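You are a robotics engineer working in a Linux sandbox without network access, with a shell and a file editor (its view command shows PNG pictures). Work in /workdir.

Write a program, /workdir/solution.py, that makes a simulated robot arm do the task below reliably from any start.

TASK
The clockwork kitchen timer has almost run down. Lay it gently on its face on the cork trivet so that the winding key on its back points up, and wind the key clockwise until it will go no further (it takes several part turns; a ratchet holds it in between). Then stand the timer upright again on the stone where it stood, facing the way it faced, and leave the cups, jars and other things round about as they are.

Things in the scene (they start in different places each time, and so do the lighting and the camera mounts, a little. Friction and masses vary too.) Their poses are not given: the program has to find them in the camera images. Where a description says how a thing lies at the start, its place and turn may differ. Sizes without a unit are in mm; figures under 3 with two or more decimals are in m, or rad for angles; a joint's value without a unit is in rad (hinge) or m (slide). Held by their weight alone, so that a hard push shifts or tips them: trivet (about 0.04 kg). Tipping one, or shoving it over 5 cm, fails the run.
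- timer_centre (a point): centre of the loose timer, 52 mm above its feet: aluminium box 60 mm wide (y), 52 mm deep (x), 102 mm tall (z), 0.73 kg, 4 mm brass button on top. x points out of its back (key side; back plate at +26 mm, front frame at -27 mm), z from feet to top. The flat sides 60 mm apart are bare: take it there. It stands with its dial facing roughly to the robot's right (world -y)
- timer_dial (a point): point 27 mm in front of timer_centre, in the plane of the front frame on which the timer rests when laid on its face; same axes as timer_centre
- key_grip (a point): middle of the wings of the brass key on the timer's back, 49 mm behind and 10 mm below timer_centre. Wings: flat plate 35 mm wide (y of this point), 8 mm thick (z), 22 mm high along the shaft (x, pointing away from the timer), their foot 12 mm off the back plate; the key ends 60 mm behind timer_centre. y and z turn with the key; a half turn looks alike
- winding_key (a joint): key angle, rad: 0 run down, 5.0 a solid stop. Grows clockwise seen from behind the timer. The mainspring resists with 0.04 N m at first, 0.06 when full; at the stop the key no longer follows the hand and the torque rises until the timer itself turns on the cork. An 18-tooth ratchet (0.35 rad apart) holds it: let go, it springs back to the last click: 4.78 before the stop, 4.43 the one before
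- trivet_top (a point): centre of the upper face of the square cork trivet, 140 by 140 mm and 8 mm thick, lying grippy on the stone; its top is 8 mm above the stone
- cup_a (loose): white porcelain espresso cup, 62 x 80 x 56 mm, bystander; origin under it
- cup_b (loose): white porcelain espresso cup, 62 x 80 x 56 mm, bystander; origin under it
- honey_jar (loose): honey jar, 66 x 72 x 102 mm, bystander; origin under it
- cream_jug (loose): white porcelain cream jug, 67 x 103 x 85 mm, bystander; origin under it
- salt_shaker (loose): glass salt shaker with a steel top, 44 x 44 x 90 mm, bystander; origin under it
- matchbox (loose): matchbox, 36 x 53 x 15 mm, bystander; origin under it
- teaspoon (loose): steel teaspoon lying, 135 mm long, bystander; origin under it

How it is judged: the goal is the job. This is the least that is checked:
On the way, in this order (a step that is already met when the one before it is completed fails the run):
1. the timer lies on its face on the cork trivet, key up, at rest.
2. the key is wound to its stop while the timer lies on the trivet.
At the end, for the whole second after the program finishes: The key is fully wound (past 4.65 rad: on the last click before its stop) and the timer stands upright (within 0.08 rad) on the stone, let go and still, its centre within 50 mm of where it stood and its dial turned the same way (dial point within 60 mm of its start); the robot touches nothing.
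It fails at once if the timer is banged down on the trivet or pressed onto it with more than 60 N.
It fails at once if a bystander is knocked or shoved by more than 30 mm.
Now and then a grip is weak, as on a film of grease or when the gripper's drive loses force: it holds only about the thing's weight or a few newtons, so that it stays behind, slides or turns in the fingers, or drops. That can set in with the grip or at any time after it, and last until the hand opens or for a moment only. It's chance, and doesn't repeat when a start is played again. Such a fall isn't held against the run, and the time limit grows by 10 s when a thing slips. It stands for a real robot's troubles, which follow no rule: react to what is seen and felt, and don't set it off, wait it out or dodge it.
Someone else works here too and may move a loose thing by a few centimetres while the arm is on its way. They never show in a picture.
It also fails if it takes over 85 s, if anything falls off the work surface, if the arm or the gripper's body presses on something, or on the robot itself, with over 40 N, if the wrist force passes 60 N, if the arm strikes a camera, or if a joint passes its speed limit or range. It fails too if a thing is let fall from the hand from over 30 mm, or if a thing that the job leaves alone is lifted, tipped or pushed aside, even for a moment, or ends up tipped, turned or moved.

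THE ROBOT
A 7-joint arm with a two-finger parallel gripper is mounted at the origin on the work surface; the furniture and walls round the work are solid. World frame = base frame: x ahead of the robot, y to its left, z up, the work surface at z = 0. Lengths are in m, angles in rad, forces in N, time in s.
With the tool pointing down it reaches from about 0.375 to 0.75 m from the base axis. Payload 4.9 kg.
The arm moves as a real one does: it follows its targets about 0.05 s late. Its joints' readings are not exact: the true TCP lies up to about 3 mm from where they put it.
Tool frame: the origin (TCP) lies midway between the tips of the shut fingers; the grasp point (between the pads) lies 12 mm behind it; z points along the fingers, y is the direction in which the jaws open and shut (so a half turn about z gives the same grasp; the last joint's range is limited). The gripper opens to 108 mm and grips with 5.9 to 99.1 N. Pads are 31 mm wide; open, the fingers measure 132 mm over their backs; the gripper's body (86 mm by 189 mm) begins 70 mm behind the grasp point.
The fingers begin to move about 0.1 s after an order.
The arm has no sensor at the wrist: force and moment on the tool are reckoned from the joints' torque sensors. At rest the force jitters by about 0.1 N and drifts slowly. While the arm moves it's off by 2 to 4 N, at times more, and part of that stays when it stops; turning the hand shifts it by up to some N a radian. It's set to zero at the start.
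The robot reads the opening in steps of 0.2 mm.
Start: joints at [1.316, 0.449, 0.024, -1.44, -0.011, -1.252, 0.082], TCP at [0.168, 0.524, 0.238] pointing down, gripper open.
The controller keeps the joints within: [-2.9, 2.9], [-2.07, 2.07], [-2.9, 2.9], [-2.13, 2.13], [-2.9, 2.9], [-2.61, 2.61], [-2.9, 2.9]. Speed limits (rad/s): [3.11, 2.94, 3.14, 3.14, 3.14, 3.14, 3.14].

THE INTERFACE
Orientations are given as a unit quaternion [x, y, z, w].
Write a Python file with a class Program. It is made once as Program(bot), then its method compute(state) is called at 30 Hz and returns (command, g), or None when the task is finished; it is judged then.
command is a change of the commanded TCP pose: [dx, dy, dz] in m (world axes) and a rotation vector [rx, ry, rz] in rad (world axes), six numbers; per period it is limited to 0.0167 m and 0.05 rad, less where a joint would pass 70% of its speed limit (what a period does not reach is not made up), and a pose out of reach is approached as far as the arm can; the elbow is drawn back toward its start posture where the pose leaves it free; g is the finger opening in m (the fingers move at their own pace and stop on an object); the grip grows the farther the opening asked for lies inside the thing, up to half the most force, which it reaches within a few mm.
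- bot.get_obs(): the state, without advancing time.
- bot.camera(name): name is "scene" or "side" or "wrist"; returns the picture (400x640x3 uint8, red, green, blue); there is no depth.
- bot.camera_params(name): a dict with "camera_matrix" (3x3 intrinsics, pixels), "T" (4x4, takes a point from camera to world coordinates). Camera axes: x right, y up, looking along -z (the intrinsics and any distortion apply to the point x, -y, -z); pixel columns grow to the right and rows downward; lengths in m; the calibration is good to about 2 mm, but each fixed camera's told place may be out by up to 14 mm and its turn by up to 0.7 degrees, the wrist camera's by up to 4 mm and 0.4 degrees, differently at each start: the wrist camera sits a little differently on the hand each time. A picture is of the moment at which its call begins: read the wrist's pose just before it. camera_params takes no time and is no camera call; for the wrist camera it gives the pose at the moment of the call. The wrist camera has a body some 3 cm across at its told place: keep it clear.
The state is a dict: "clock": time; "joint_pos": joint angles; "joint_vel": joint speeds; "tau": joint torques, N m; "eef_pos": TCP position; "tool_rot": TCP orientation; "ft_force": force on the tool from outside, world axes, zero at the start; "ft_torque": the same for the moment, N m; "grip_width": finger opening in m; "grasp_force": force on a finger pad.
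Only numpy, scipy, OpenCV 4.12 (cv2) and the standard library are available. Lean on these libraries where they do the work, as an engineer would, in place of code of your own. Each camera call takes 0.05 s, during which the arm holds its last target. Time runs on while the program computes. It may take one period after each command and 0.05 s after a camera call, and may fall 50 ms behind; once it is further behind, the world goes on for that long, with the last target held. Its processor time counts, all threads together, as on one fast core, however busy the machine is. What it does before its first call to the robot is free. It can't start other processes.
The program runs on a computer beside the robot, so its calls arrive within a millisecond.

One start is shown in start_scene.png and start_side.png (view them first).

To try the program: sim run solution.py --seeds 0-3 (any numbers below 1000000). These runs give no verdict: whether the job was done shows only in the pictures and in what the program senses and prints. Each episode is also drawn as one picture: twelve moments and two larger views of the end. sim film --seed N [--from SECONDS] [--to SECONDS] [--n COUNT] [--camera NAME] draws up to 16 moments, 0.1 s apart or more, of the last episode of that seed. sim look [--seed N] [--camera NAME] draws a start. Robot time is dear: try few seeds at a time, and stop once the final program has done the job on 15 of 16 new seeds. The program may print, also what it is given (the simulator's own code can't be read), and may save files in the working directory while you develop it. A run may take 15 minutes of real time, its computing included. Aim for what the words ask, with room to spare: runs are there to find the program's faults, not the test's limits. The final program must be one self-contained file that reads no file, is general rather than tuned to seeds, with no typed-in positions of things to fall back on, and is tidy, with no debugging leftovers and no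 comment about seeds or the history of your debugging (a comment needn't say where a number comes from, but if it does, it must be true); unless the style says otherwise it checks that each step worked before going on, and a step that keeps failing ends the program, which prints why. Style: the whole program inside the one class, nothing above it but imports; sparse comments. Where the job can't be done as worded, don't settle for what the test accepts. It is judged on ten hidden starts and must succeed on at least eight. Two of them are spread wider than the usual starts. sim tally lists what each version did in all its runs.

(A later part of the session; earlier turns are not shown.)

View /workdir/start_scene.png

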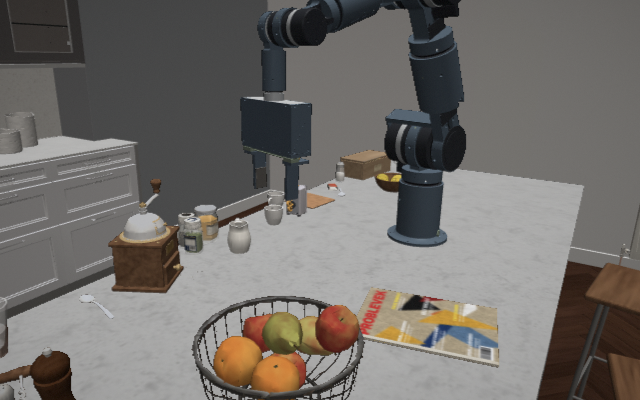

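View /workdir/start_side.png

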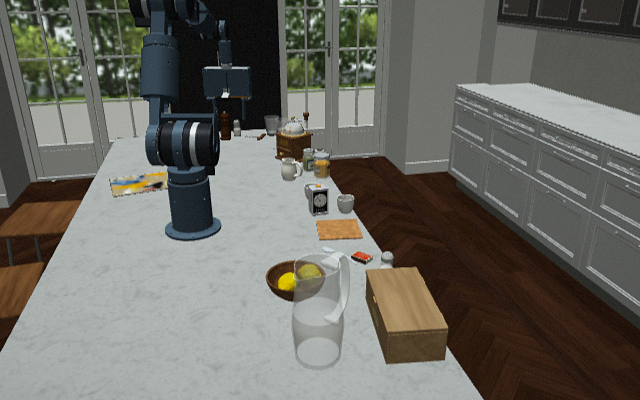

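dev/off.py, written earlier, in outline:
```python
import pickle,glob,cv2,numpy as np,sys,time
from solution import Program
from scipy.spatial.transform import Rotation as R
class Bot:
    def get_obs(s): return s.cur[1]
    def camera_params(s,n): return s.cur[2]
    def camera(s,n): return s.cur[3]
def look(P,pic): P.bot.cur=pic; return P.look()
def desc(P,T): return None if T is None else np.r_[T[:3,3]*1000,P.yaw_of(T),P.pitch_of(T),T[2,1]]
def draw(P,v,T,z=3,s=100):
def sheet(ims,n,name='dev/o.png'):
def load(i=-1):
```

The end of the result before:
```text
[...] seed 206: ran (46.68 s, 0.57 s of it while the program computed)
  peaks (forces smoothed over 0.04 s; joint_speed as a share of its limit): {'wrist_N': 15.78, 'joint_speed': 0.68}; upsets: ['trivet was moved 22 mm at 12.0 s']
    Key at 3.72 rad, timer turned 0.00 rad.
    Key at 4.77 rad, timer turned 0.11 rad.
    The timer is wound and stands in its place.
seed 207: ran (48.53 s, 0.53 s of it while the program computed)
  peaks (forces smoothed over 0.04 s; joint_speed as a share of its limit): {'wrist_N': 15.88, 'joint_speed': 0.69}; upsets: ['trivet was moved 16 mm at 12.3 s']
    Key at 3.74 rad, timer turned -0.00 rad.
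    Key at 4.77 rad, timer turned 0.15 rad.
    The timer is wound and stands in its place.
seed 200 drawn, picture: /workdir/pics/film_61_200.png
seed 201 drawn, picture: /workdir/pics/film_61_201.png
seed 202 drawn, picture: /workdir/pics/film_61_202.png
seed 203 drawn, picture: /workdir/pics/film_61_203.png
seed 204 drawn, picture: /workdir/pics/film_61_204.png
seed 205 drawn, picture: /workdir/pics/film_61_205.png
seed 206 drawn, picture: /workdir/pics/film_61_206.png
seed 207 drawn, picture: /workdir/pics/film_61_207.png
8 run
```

```bash
cd /workdir; sim run solution.py --seeds 208-215 | grep -v "printed:\|drawn"; sim look --seed 200 --camera side; sim film --seed 200 --n 2 --camera side; python3 -c "
import cv2,glob,os
for f in sorted(glob.glob('pics/*'),key=os.path.getmtime)[-2:]: print(f,cv2.imread(f).shape)"
```

```text
seed 208: ran (49.8 s, 0.53 s of it while the program computed)
  peaks (forces smoothed over 0.04 s; joint_speed as a share of its limit): {'wrist_N': 16.87, 'joint_speed': 0.6}
    Key at 3.73 rad, timer turned 0.00 rad.
    Key at 4.77 rad, timer turned 0.13 rad.
    The timer is wound and stands in its place.
seed 209: ran (50.54 s, 0.57 s of it while the program computed)
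  peaks (forces smoothed over 0.04 s; joint_speed as a share of its limit): {'wrist_N': 14.02, 'joint_speed': 0.69}
    Key at 3.36 rad, timer turned -0.00 rad.
    Key at 4.77 rad, timer turned 0.12 rad.
    The timer is wound and stands in its place.
seed 210: ran (51.61 s, 0.61 s of it while the program computed)
  peaks (forces smoothed over 0.04 s; joint_speed as a share of its limit): {'wrist_N': 17.48, 'joint_speed': 0.69}; upsets: ['trivet was moved 23 mm at 13.5 s']
    Key at 3.37 rad, timer turned -0.00 rad.
    Key at 4.77 rad, timer turned 0.10 rad.
    The timer is wound and stands in its place.
seed 211: ran (50.63 s, 0.52 s of it while the program computed)
  peaks (forces smoothed over 0.04 s; joint_speed as a share of its limit): {'wrist_N': 15.93, 'joint_speed': 0.69}; upsets: ['trivet was moved 22 mm at 13.3 s']
    Key at 3.37 rad, timer turned -0.00 rad.
    Key at 4.77 rad, timer turned 0.15 rad.
    The timer is wound and stands in its place.
seed 212: ran (47.06 s, 0.57 s of it while the program computed)
  peaks (forces smoothed over 0.04 s; joint_speed as a share of its limit): {'wrist_N': 14.37, 'joint_speed': 0.68}
    Key at 3.37 rad, timer turned -0.00 rad.
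    Key at 4.77 rad, timer turned 0.12 rad.
    The timer is wound and stands in its place.
seed 213: ran (48.43 s, 0.51 s of it while the program computed)
  peaks (forces smoothed over 0.04 s; joint_speed as a share of its limit): {'wrist_N': 15.17, 'joint_speed': 0.69}
    Key at 3.38 rad, timer turned -0.00 rad.
    Key at 4.77 rad, timer turned 0.13 rad.
    The timer is wound and stands in its place.
seed 214: ran (51.71 s, 0.57 s of it while the program computed)
  peaks (forces smoothed over 0.04 s; joint_speed as a share of its limit): {'wrist_N': 14.37, 'joint_speed': 0.69}; upsets: ['trivet was moved 24 mm at 13.4 s']
    Key at 3.37 rad, timer turned -0.00 rad.
    Key at 4.77 rad, timer turned 0.14 rad.
    The timer is wound and stands in its place.
seed 215: ran (49.33 s, 0.54 s of it while the program computed)
  peaks (forces smoothed over 0.04 s; joint_speed as a share of its limit): {'wrist_N': 14.15, 'joint_speed': 0.69}; upsets: ['trivet was moved 25 mm at 12.6 s']
    Key at 3.37 rad, timer turned -0.00 rad.
    Key at 4.77 rad, timer turned 0.12 rad.
    The timer is wound and stands in its place.
8 run
picture: /workdir/pics/look_4.png
picture: /workdir/pics/part_0_200.png
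pics/look_4.png (400, 640, 3)
pics/part_0_200.png (450, 1200, 3)
```

```bash
cd /workdir; for s in $(seq 200 215); do sim film --seed $s --n 2 --camera side; done > dev/f.txt; python3 - <<'E'
import cv2,numpy as np
o=[]
for l in open('dev/f.txt'):
    if 'picture' not in l: continue
    f=l.split()[-1];im=cv2.imread(f);a,b=im[:450,:600],im[:450,600:1200]
    d=cv2.absdiff(a,b).max(2);c=b.copy();c[d>25]=(0,0,255)
    t=np.hstack([x[140:330,255:405] for x in(b,c)]);t=cv2.resize(t,None,fx=1.6,fy=1.6,interpolation=cv2.INTER_CUBIC);cv2.putText(t,f[-7:-4],(3,295),0,.6,(0,0,0),2);o.append(t)
cv2.imwrite('dev/o.png',np.vstack([np.hstack(o[i:i+4]) for i in range(0,16,4)]))
E
sim tally | tail -25
```

View /workdir/dev/o.png

View /workdir/pics/film_61_205.png

```text
versions 1-11: 35 runs
version 12, dev/wrappeda.py: 1 runs, on seeds 16; peak wrist force 18 N, highest fall 0 mm, largest shift of a thing to be left alone 1 mm
version 13, dev/wrappeda.py: 1 runs, on seeds 17; peak wrist force 18 N, highest fall 0 mm, largest shift of a thing to be left alone 1 mm
version 14, dev/wrappeda.py: 1 runs, on seeds 18; peak wrist force 16 N, highest fall 0 mm, largest shift of a thing to be left alone 1 mm
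version 15, dev/wrappeda.py: 1 runs, on seeds 3; peak wrist force 4 N, highest fall 0 mm, largest shift of a thing to be left alone 0 mm
version 16, dev/wrappeda.py: 1 runs, on seeds 3; peak wrist force 21 N, highest fall 0 mm, largest shift of a thing to be left alone 2 mm
version 17, dev/wrappeda.py: 1 runs, on seeds 19; peak wrist force 16 N, highest fall 0 mm, largest shift of a thing to be left alone 105 mm
version 18, dev/wrappeda.py: 1 runs, on seeds 20; peak wrist force 17 N, highest fall 4 mm, largest shift of a thing to be left alone 0 mm
version 19, dev/wrappeda.py: 1 runs, on seeds 3; peak wrist force 21 N, highest fall 0 mm, largest shift of a thing to be left alone 0 mm
version 20, dev/wrapped.py: 8 runs, on seeds 100-107; peak wrist force 17 N, highest fall 0 mm, largest shift of a thing to be left alone 2 mm
version 21, dev/wrappeda.py: 1 runs, on seeds 102; peak wrist force 23 N, highest fall 3 mm, largest shift of a thing to be left alone 0 mm
version 22, dev/wrappeda.py: 1 runs, on seeds 106; peak wrist force 17 N, highest fall 0 mm, largest shift of a thing to be left alone 1 mm
version 23, solution.py as it stands: 16 runs, on seeds 200-215; peak wrist force 18 N, highest fall 0 mm, largest shift of a thing to be left alone 1 mm
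```

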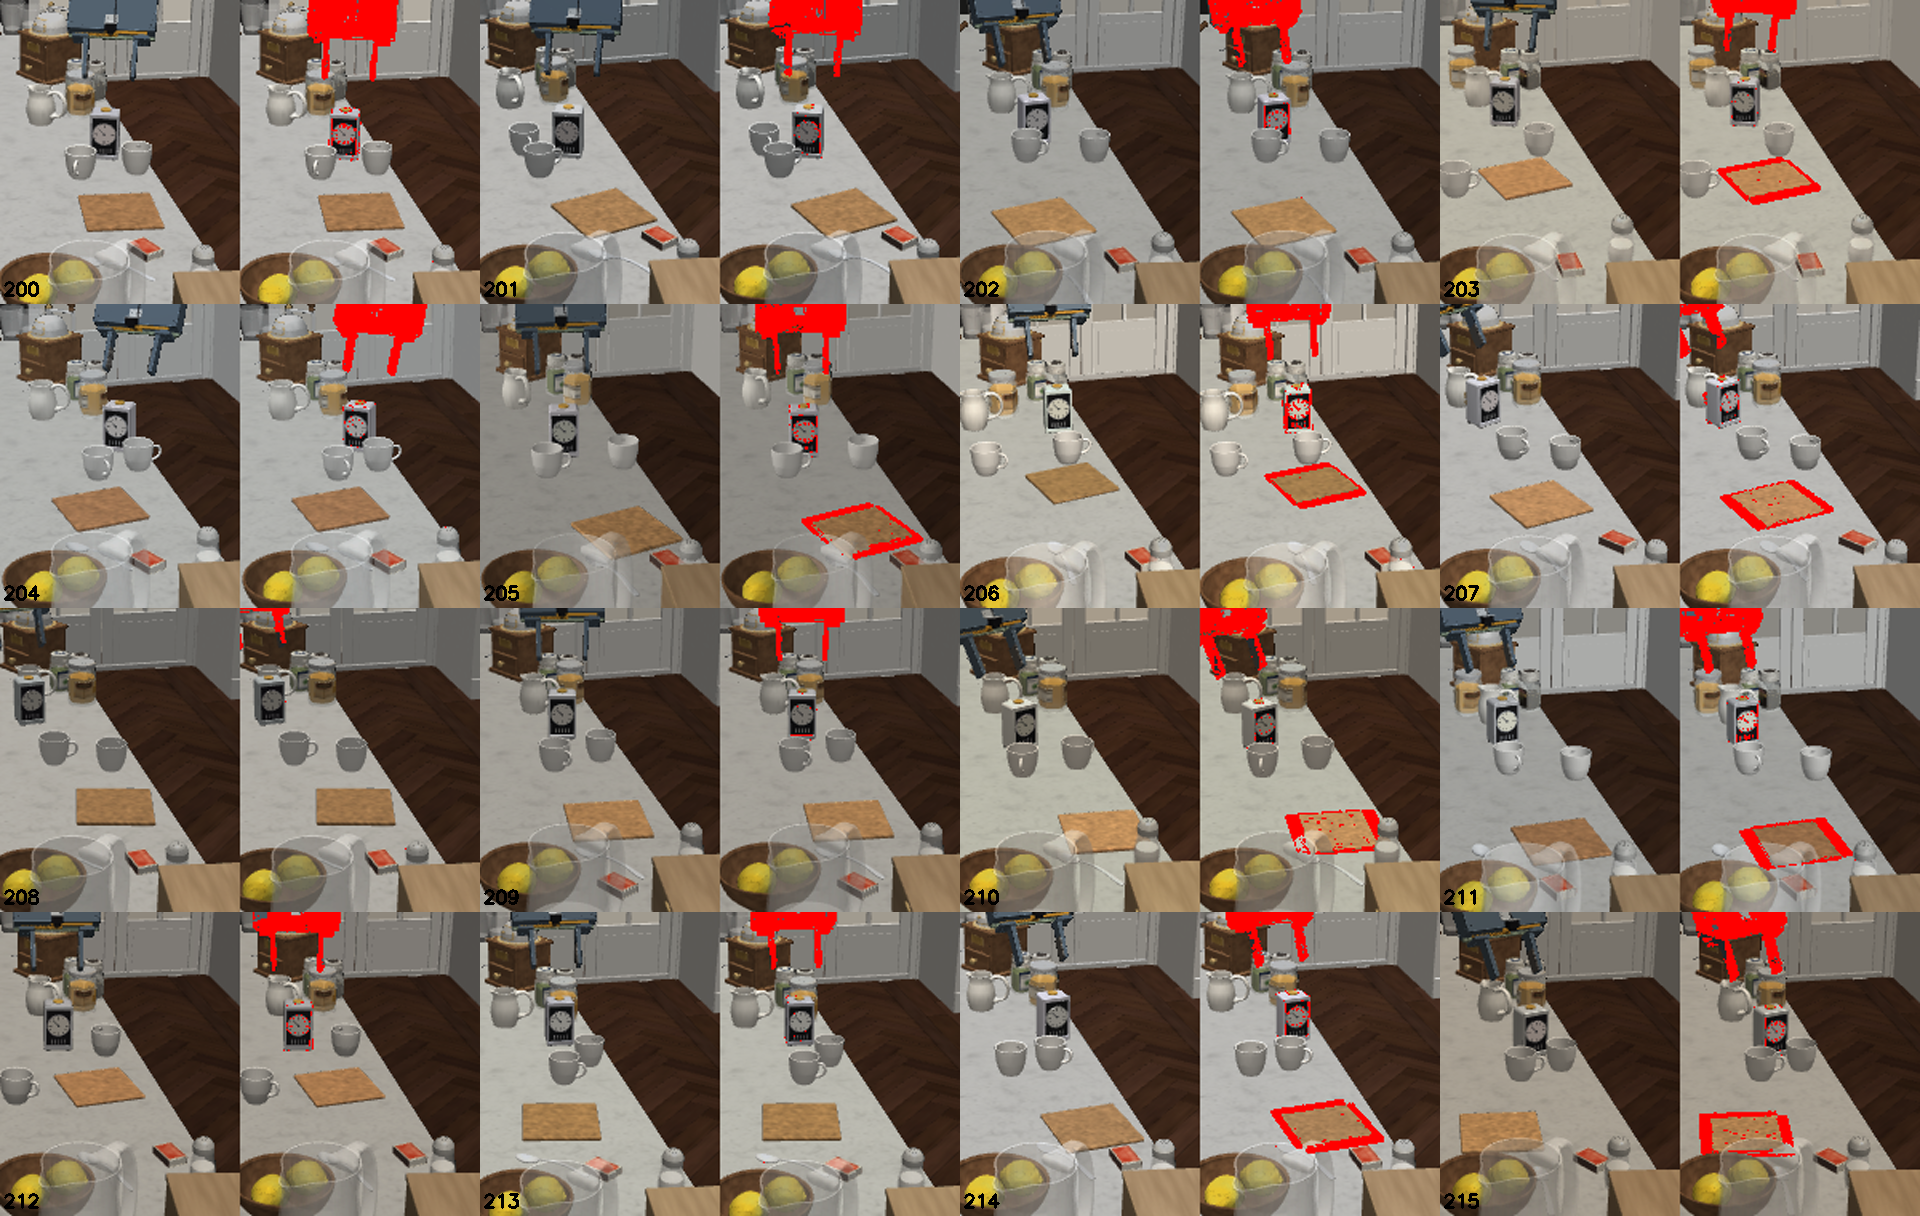

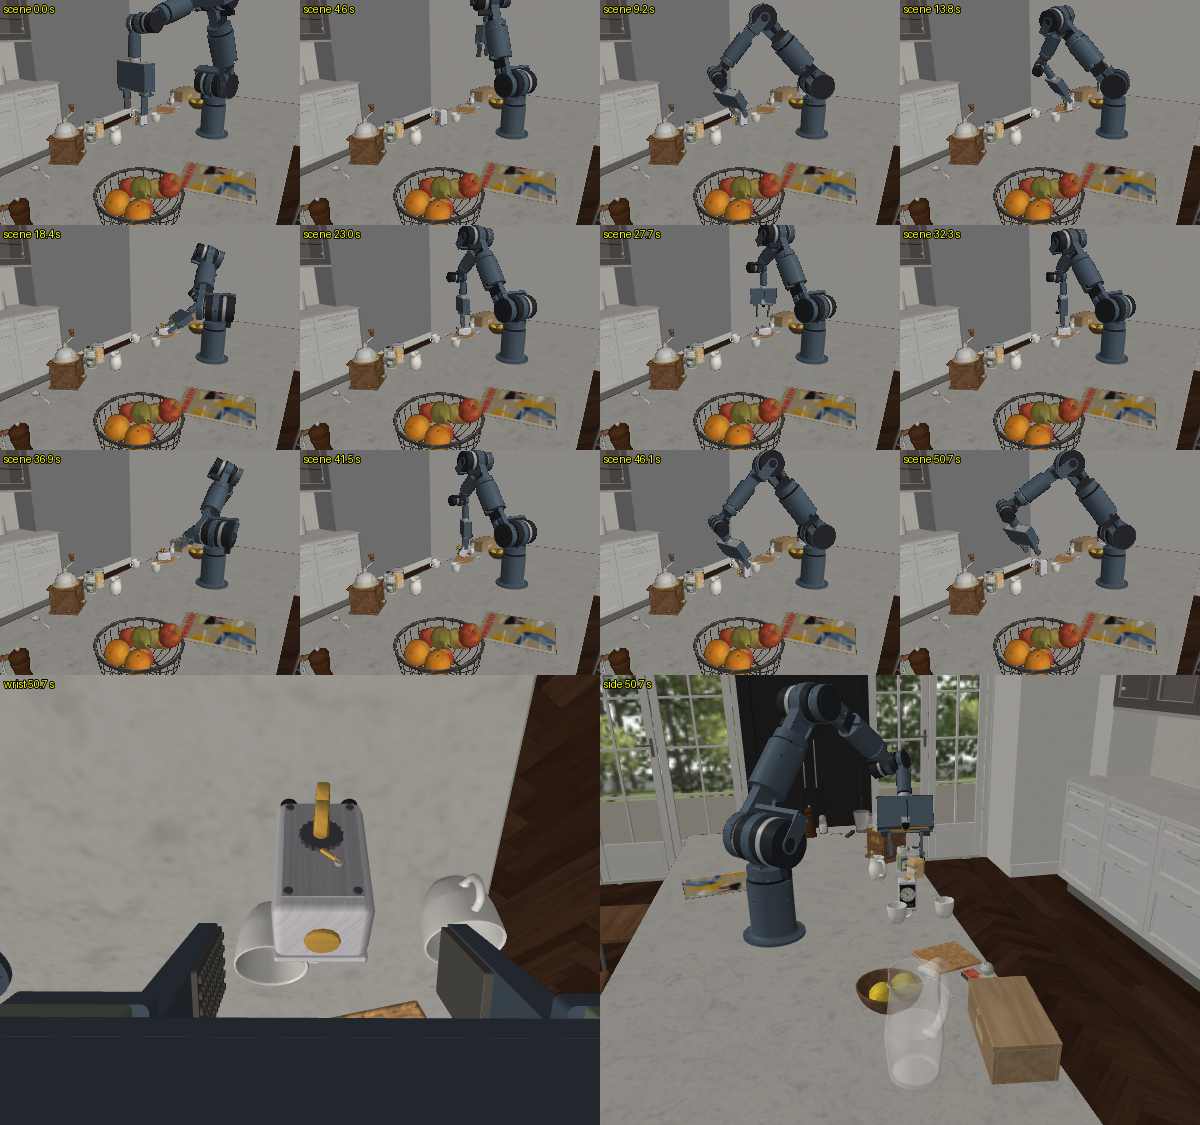

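```bash
cd /workdir; sim film --seed 19 --n 12 --camera side; python3 - <<'E'
import glob
fs=sorted(glob.glob('dev/d/run_*'));i=[k for k,f in enumerate(fs) if '435028' in f][0];print(i)
import subprocess;subprocess.run(['python3','dev/t10.py',str(i),str(i+1)])
import cv2;im=cv2.imread('dev/o.png');cv2.imwrite('dev/o.png',cv2.resize(im[:,:620],None,fx=2.5,fy=2.5))
E
sim tally --help
```

View /workdir/dev/o.png

View /workdir/pics/film_41_19.png

```text
picture: /workdir/pics/part_17_19.png
25
usage: sim tally [-h] [program]

positional arguments:
  program

options:
  -h, --help  show this help message and exit
```

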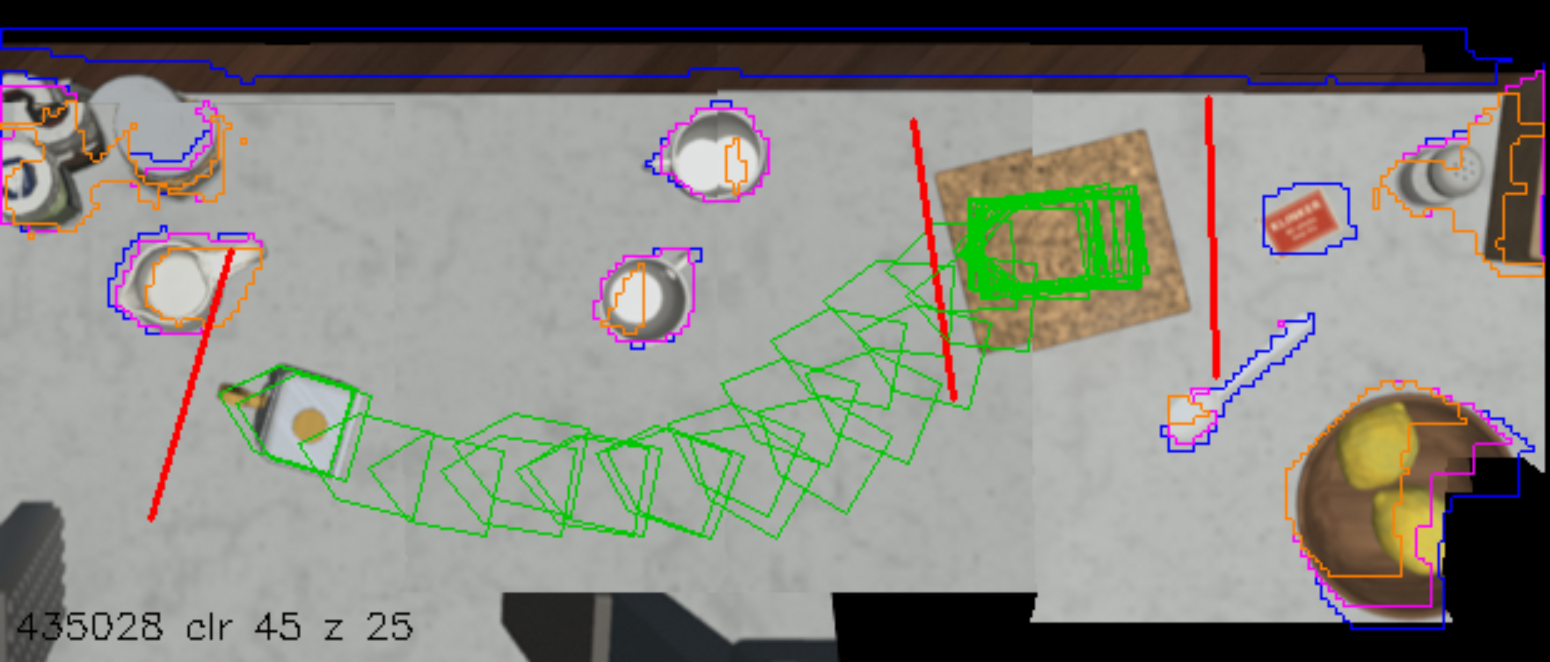

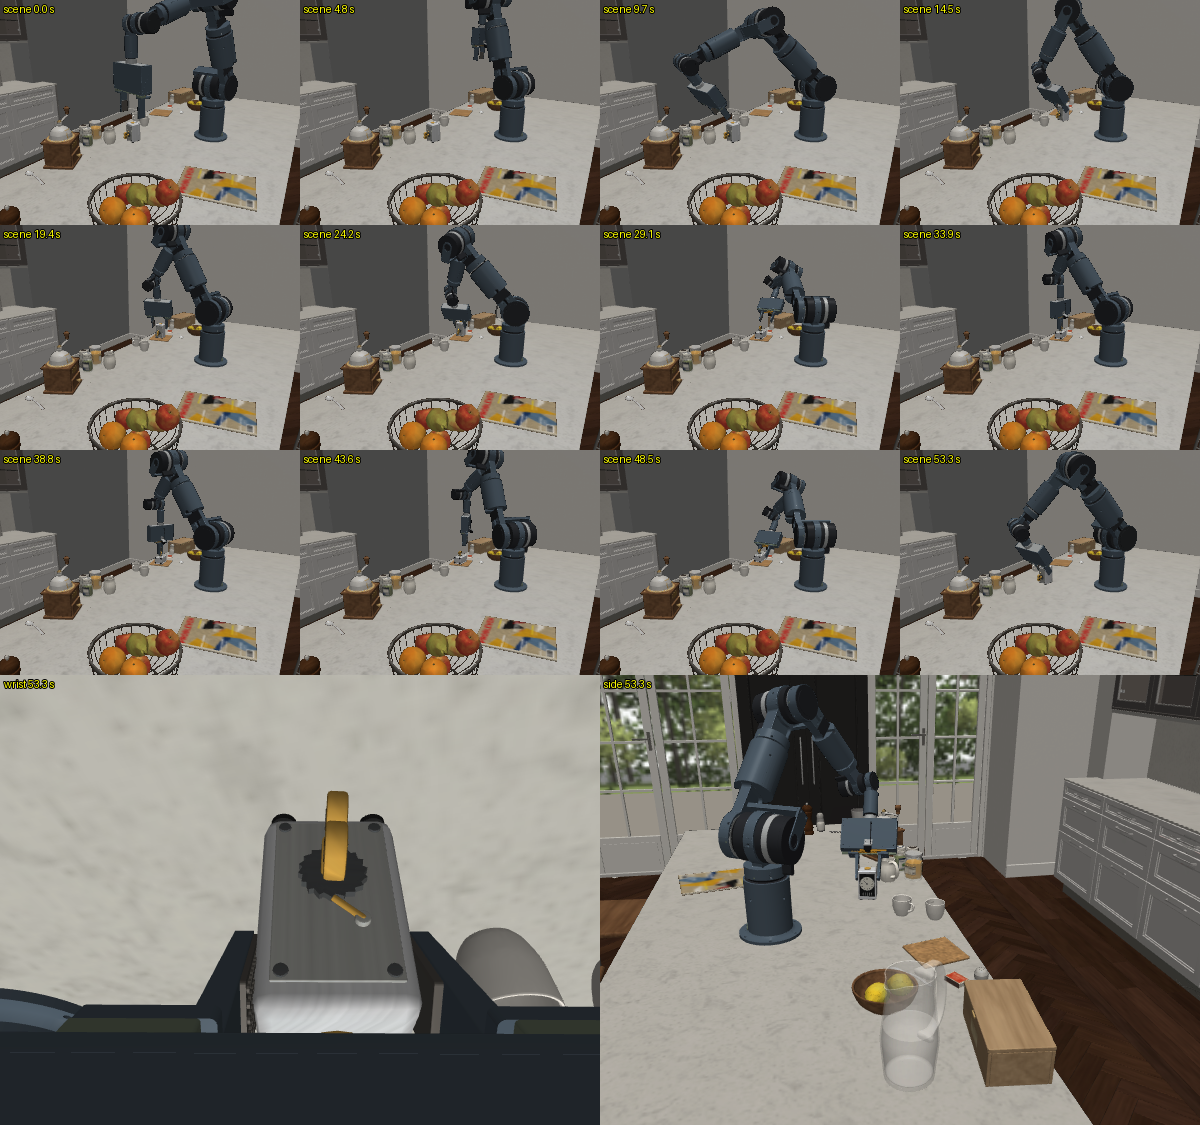

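```bash
cd /workdir; python3 - <<'E'
import sys;sys.path.insert(0,'dev')
from off import *
P,D=load('435028');g=[p for p in D['pic'] if p[4] is not None and p[1]['grasp_force']>30]
ih=np.linalg.inv(P.hand_matrix(g[-1][1]))@g[-1][4]
for s,r in D['log'][-3:]: print(s['clock'],np.linalg.norm((P.hand_matrix(s)@ih)[:3,3]-g[0][4][:3,3]))
print([(round(t,1),e) for t,e in D['ev'] if t<13])
E
for c in side scene; do sim film --seed 19 --n 2 --camera $c; done > dev/f.txt; python3 - <<'E'
import cv2,numpy as np
o=[]
for l in open('dev/f.txt'):
    im=cv2.imread(l.split()[-1]);a,b=im[:450,:600],im[:450,600:1200]
    c=b.copy();c[cv2.absdiff(a,b).max(2)>20]=(0,0,255);o.append(np.hstack([a,b,c]))
cv2.imwrite('dev/o.png',np.vstack(o))
E
sim tally dev/wrapped.py | head -20
```

View /workdir/dev/o.png

```text
53.1167 0.13931581263869436
53.15 0.13147005999299924
53.1833 0.12319105815249476
[(0.0, 'survey'), (4.0, '/survey '), (4.0, 'lay_down'), (4.0, 'pick_up'), (7.5, '/pick_up False'), (7.5, 'let_go'), (8.8, '/let_go '), (8.8, '/lay_down False'), (8.8, 'lay_down'), (8.8, 'pick_up'), (11.6, '/pick_up True'), (11.6, 'carry')]
versions 1-11: 35 runs
version 12, dev/wrappeda.py: 1 runs, on seeds 16; peak wrist force 18 N, highest fall 0 mm, largest shift of a thing to be left alone 1 mm
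version 13, dev/wrappeda.py: 1 runs, on seeds 17; peak wrist force 18 N, highest fall 0 mm, largest shift of a thing to be left alone 1 mm
version 14, dev/wrappeda.py: 1 runs, on seeds 18; peak wrist force 16 N, highest fall 0 mm, largest shift of a thing to be left alone 1 mm
version 15, dev/wrappeda.py: 1 runs, on seeds 3; peak wrist force 4 N, highest fall 0 mm, largest shift of a thing to be left alone 0 mm
version 16, dev/wrappeda.py: 1 runs, on seeds 3; peak wrist force 21 N, highest fall 0 mm, largest shift of a thing to be left alone 2 mm
version 17, dev/wrappeda.py: 1 runs, on seeds 19; peak wrist force 16 N, highest fall 0 mm, largest shift of a thing to be left alone 105 mm
version 18, dev/wrappeda.py: 1 runs, on seeds 20; peak wrist force 17 N, highest fall 4 mm, largest shift of a thing to be left alone 0 mm
version 19, dev/wrappeda.py: 1 runs, on seeds 3; peak wrist force 21 N, highest fall 0 mm, largest shift of a thing to be left alone 0 mm
version 20, dev/wrapped.py as it stands: 8 runs, on seeds 100-107; peak wrist force 17 N, highest fall 0 mm, largest shift of a thing to be left alone 2 mm
version 21, dev/wrappeda.py: 1 runs, on seeds 102; peak wrist force 23 N, highest fall 3 mm, largest shift of a thing to be left alone 0 mm
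version 22, dev/wrappeda.py: 1 runs, on seeds 106; peak wrist force 17 N, highest fall 0 mm, largest shift of a thing to be left alone 1 mm
version 23, solution.py: 16 runs, on seeds 200-215; peak wrist force 18 N, highest fall 0 mm, largest shift of a thing to be left alone 1 mm
```

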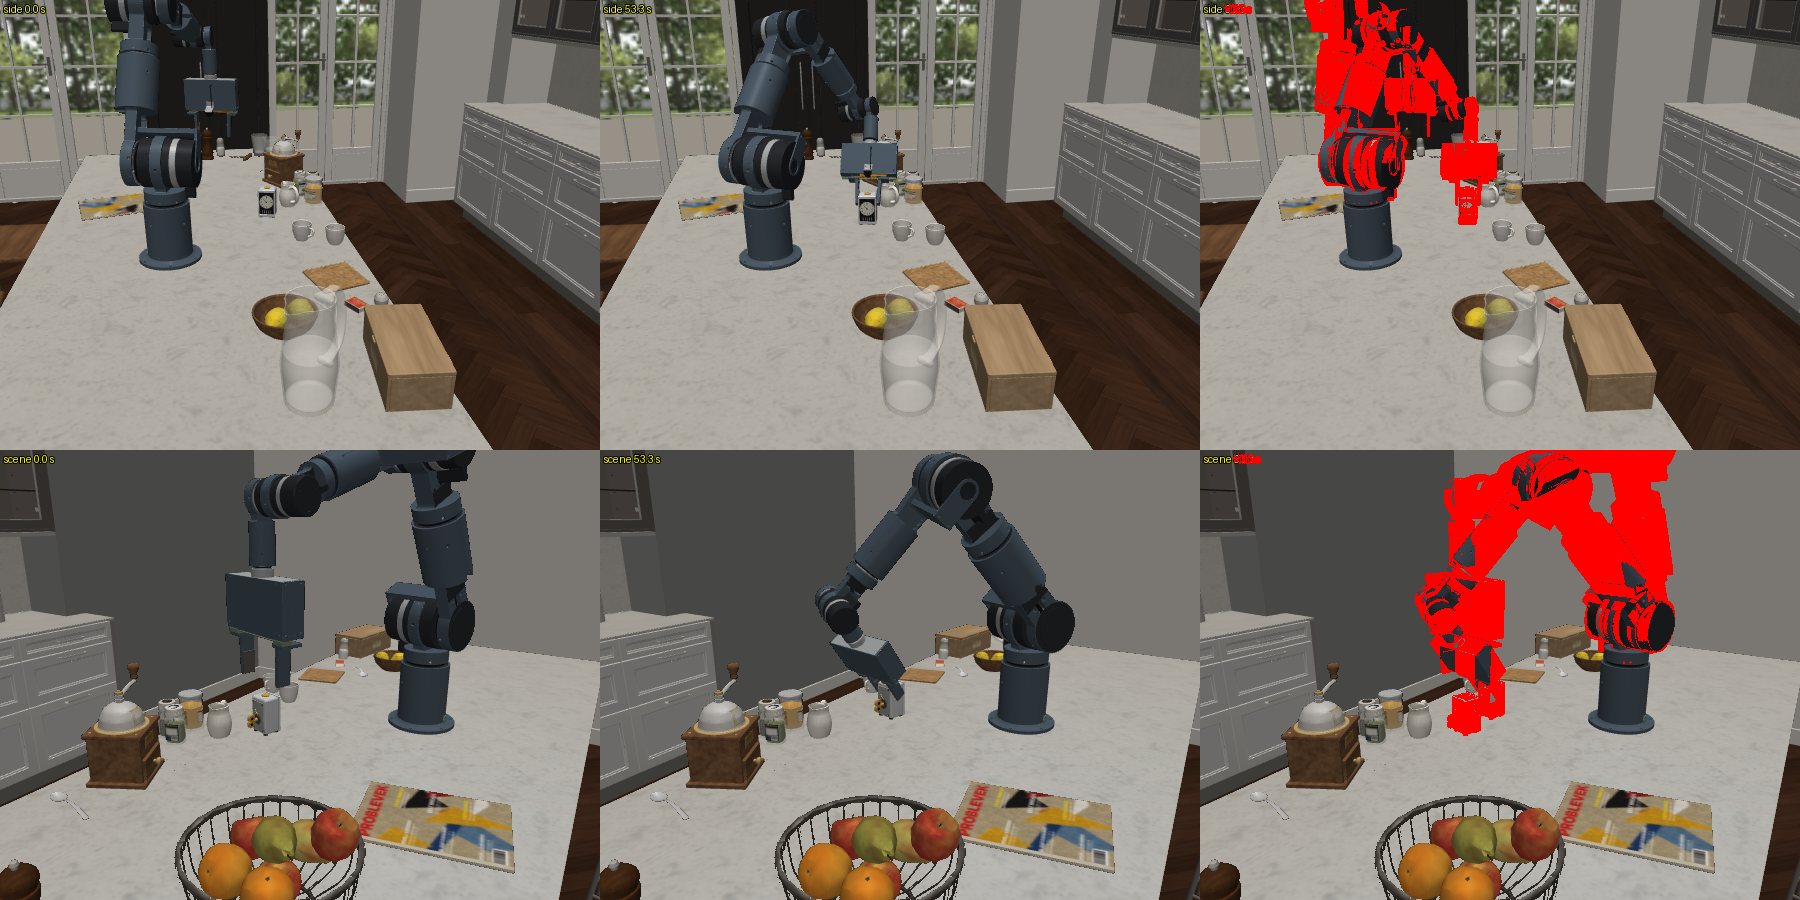

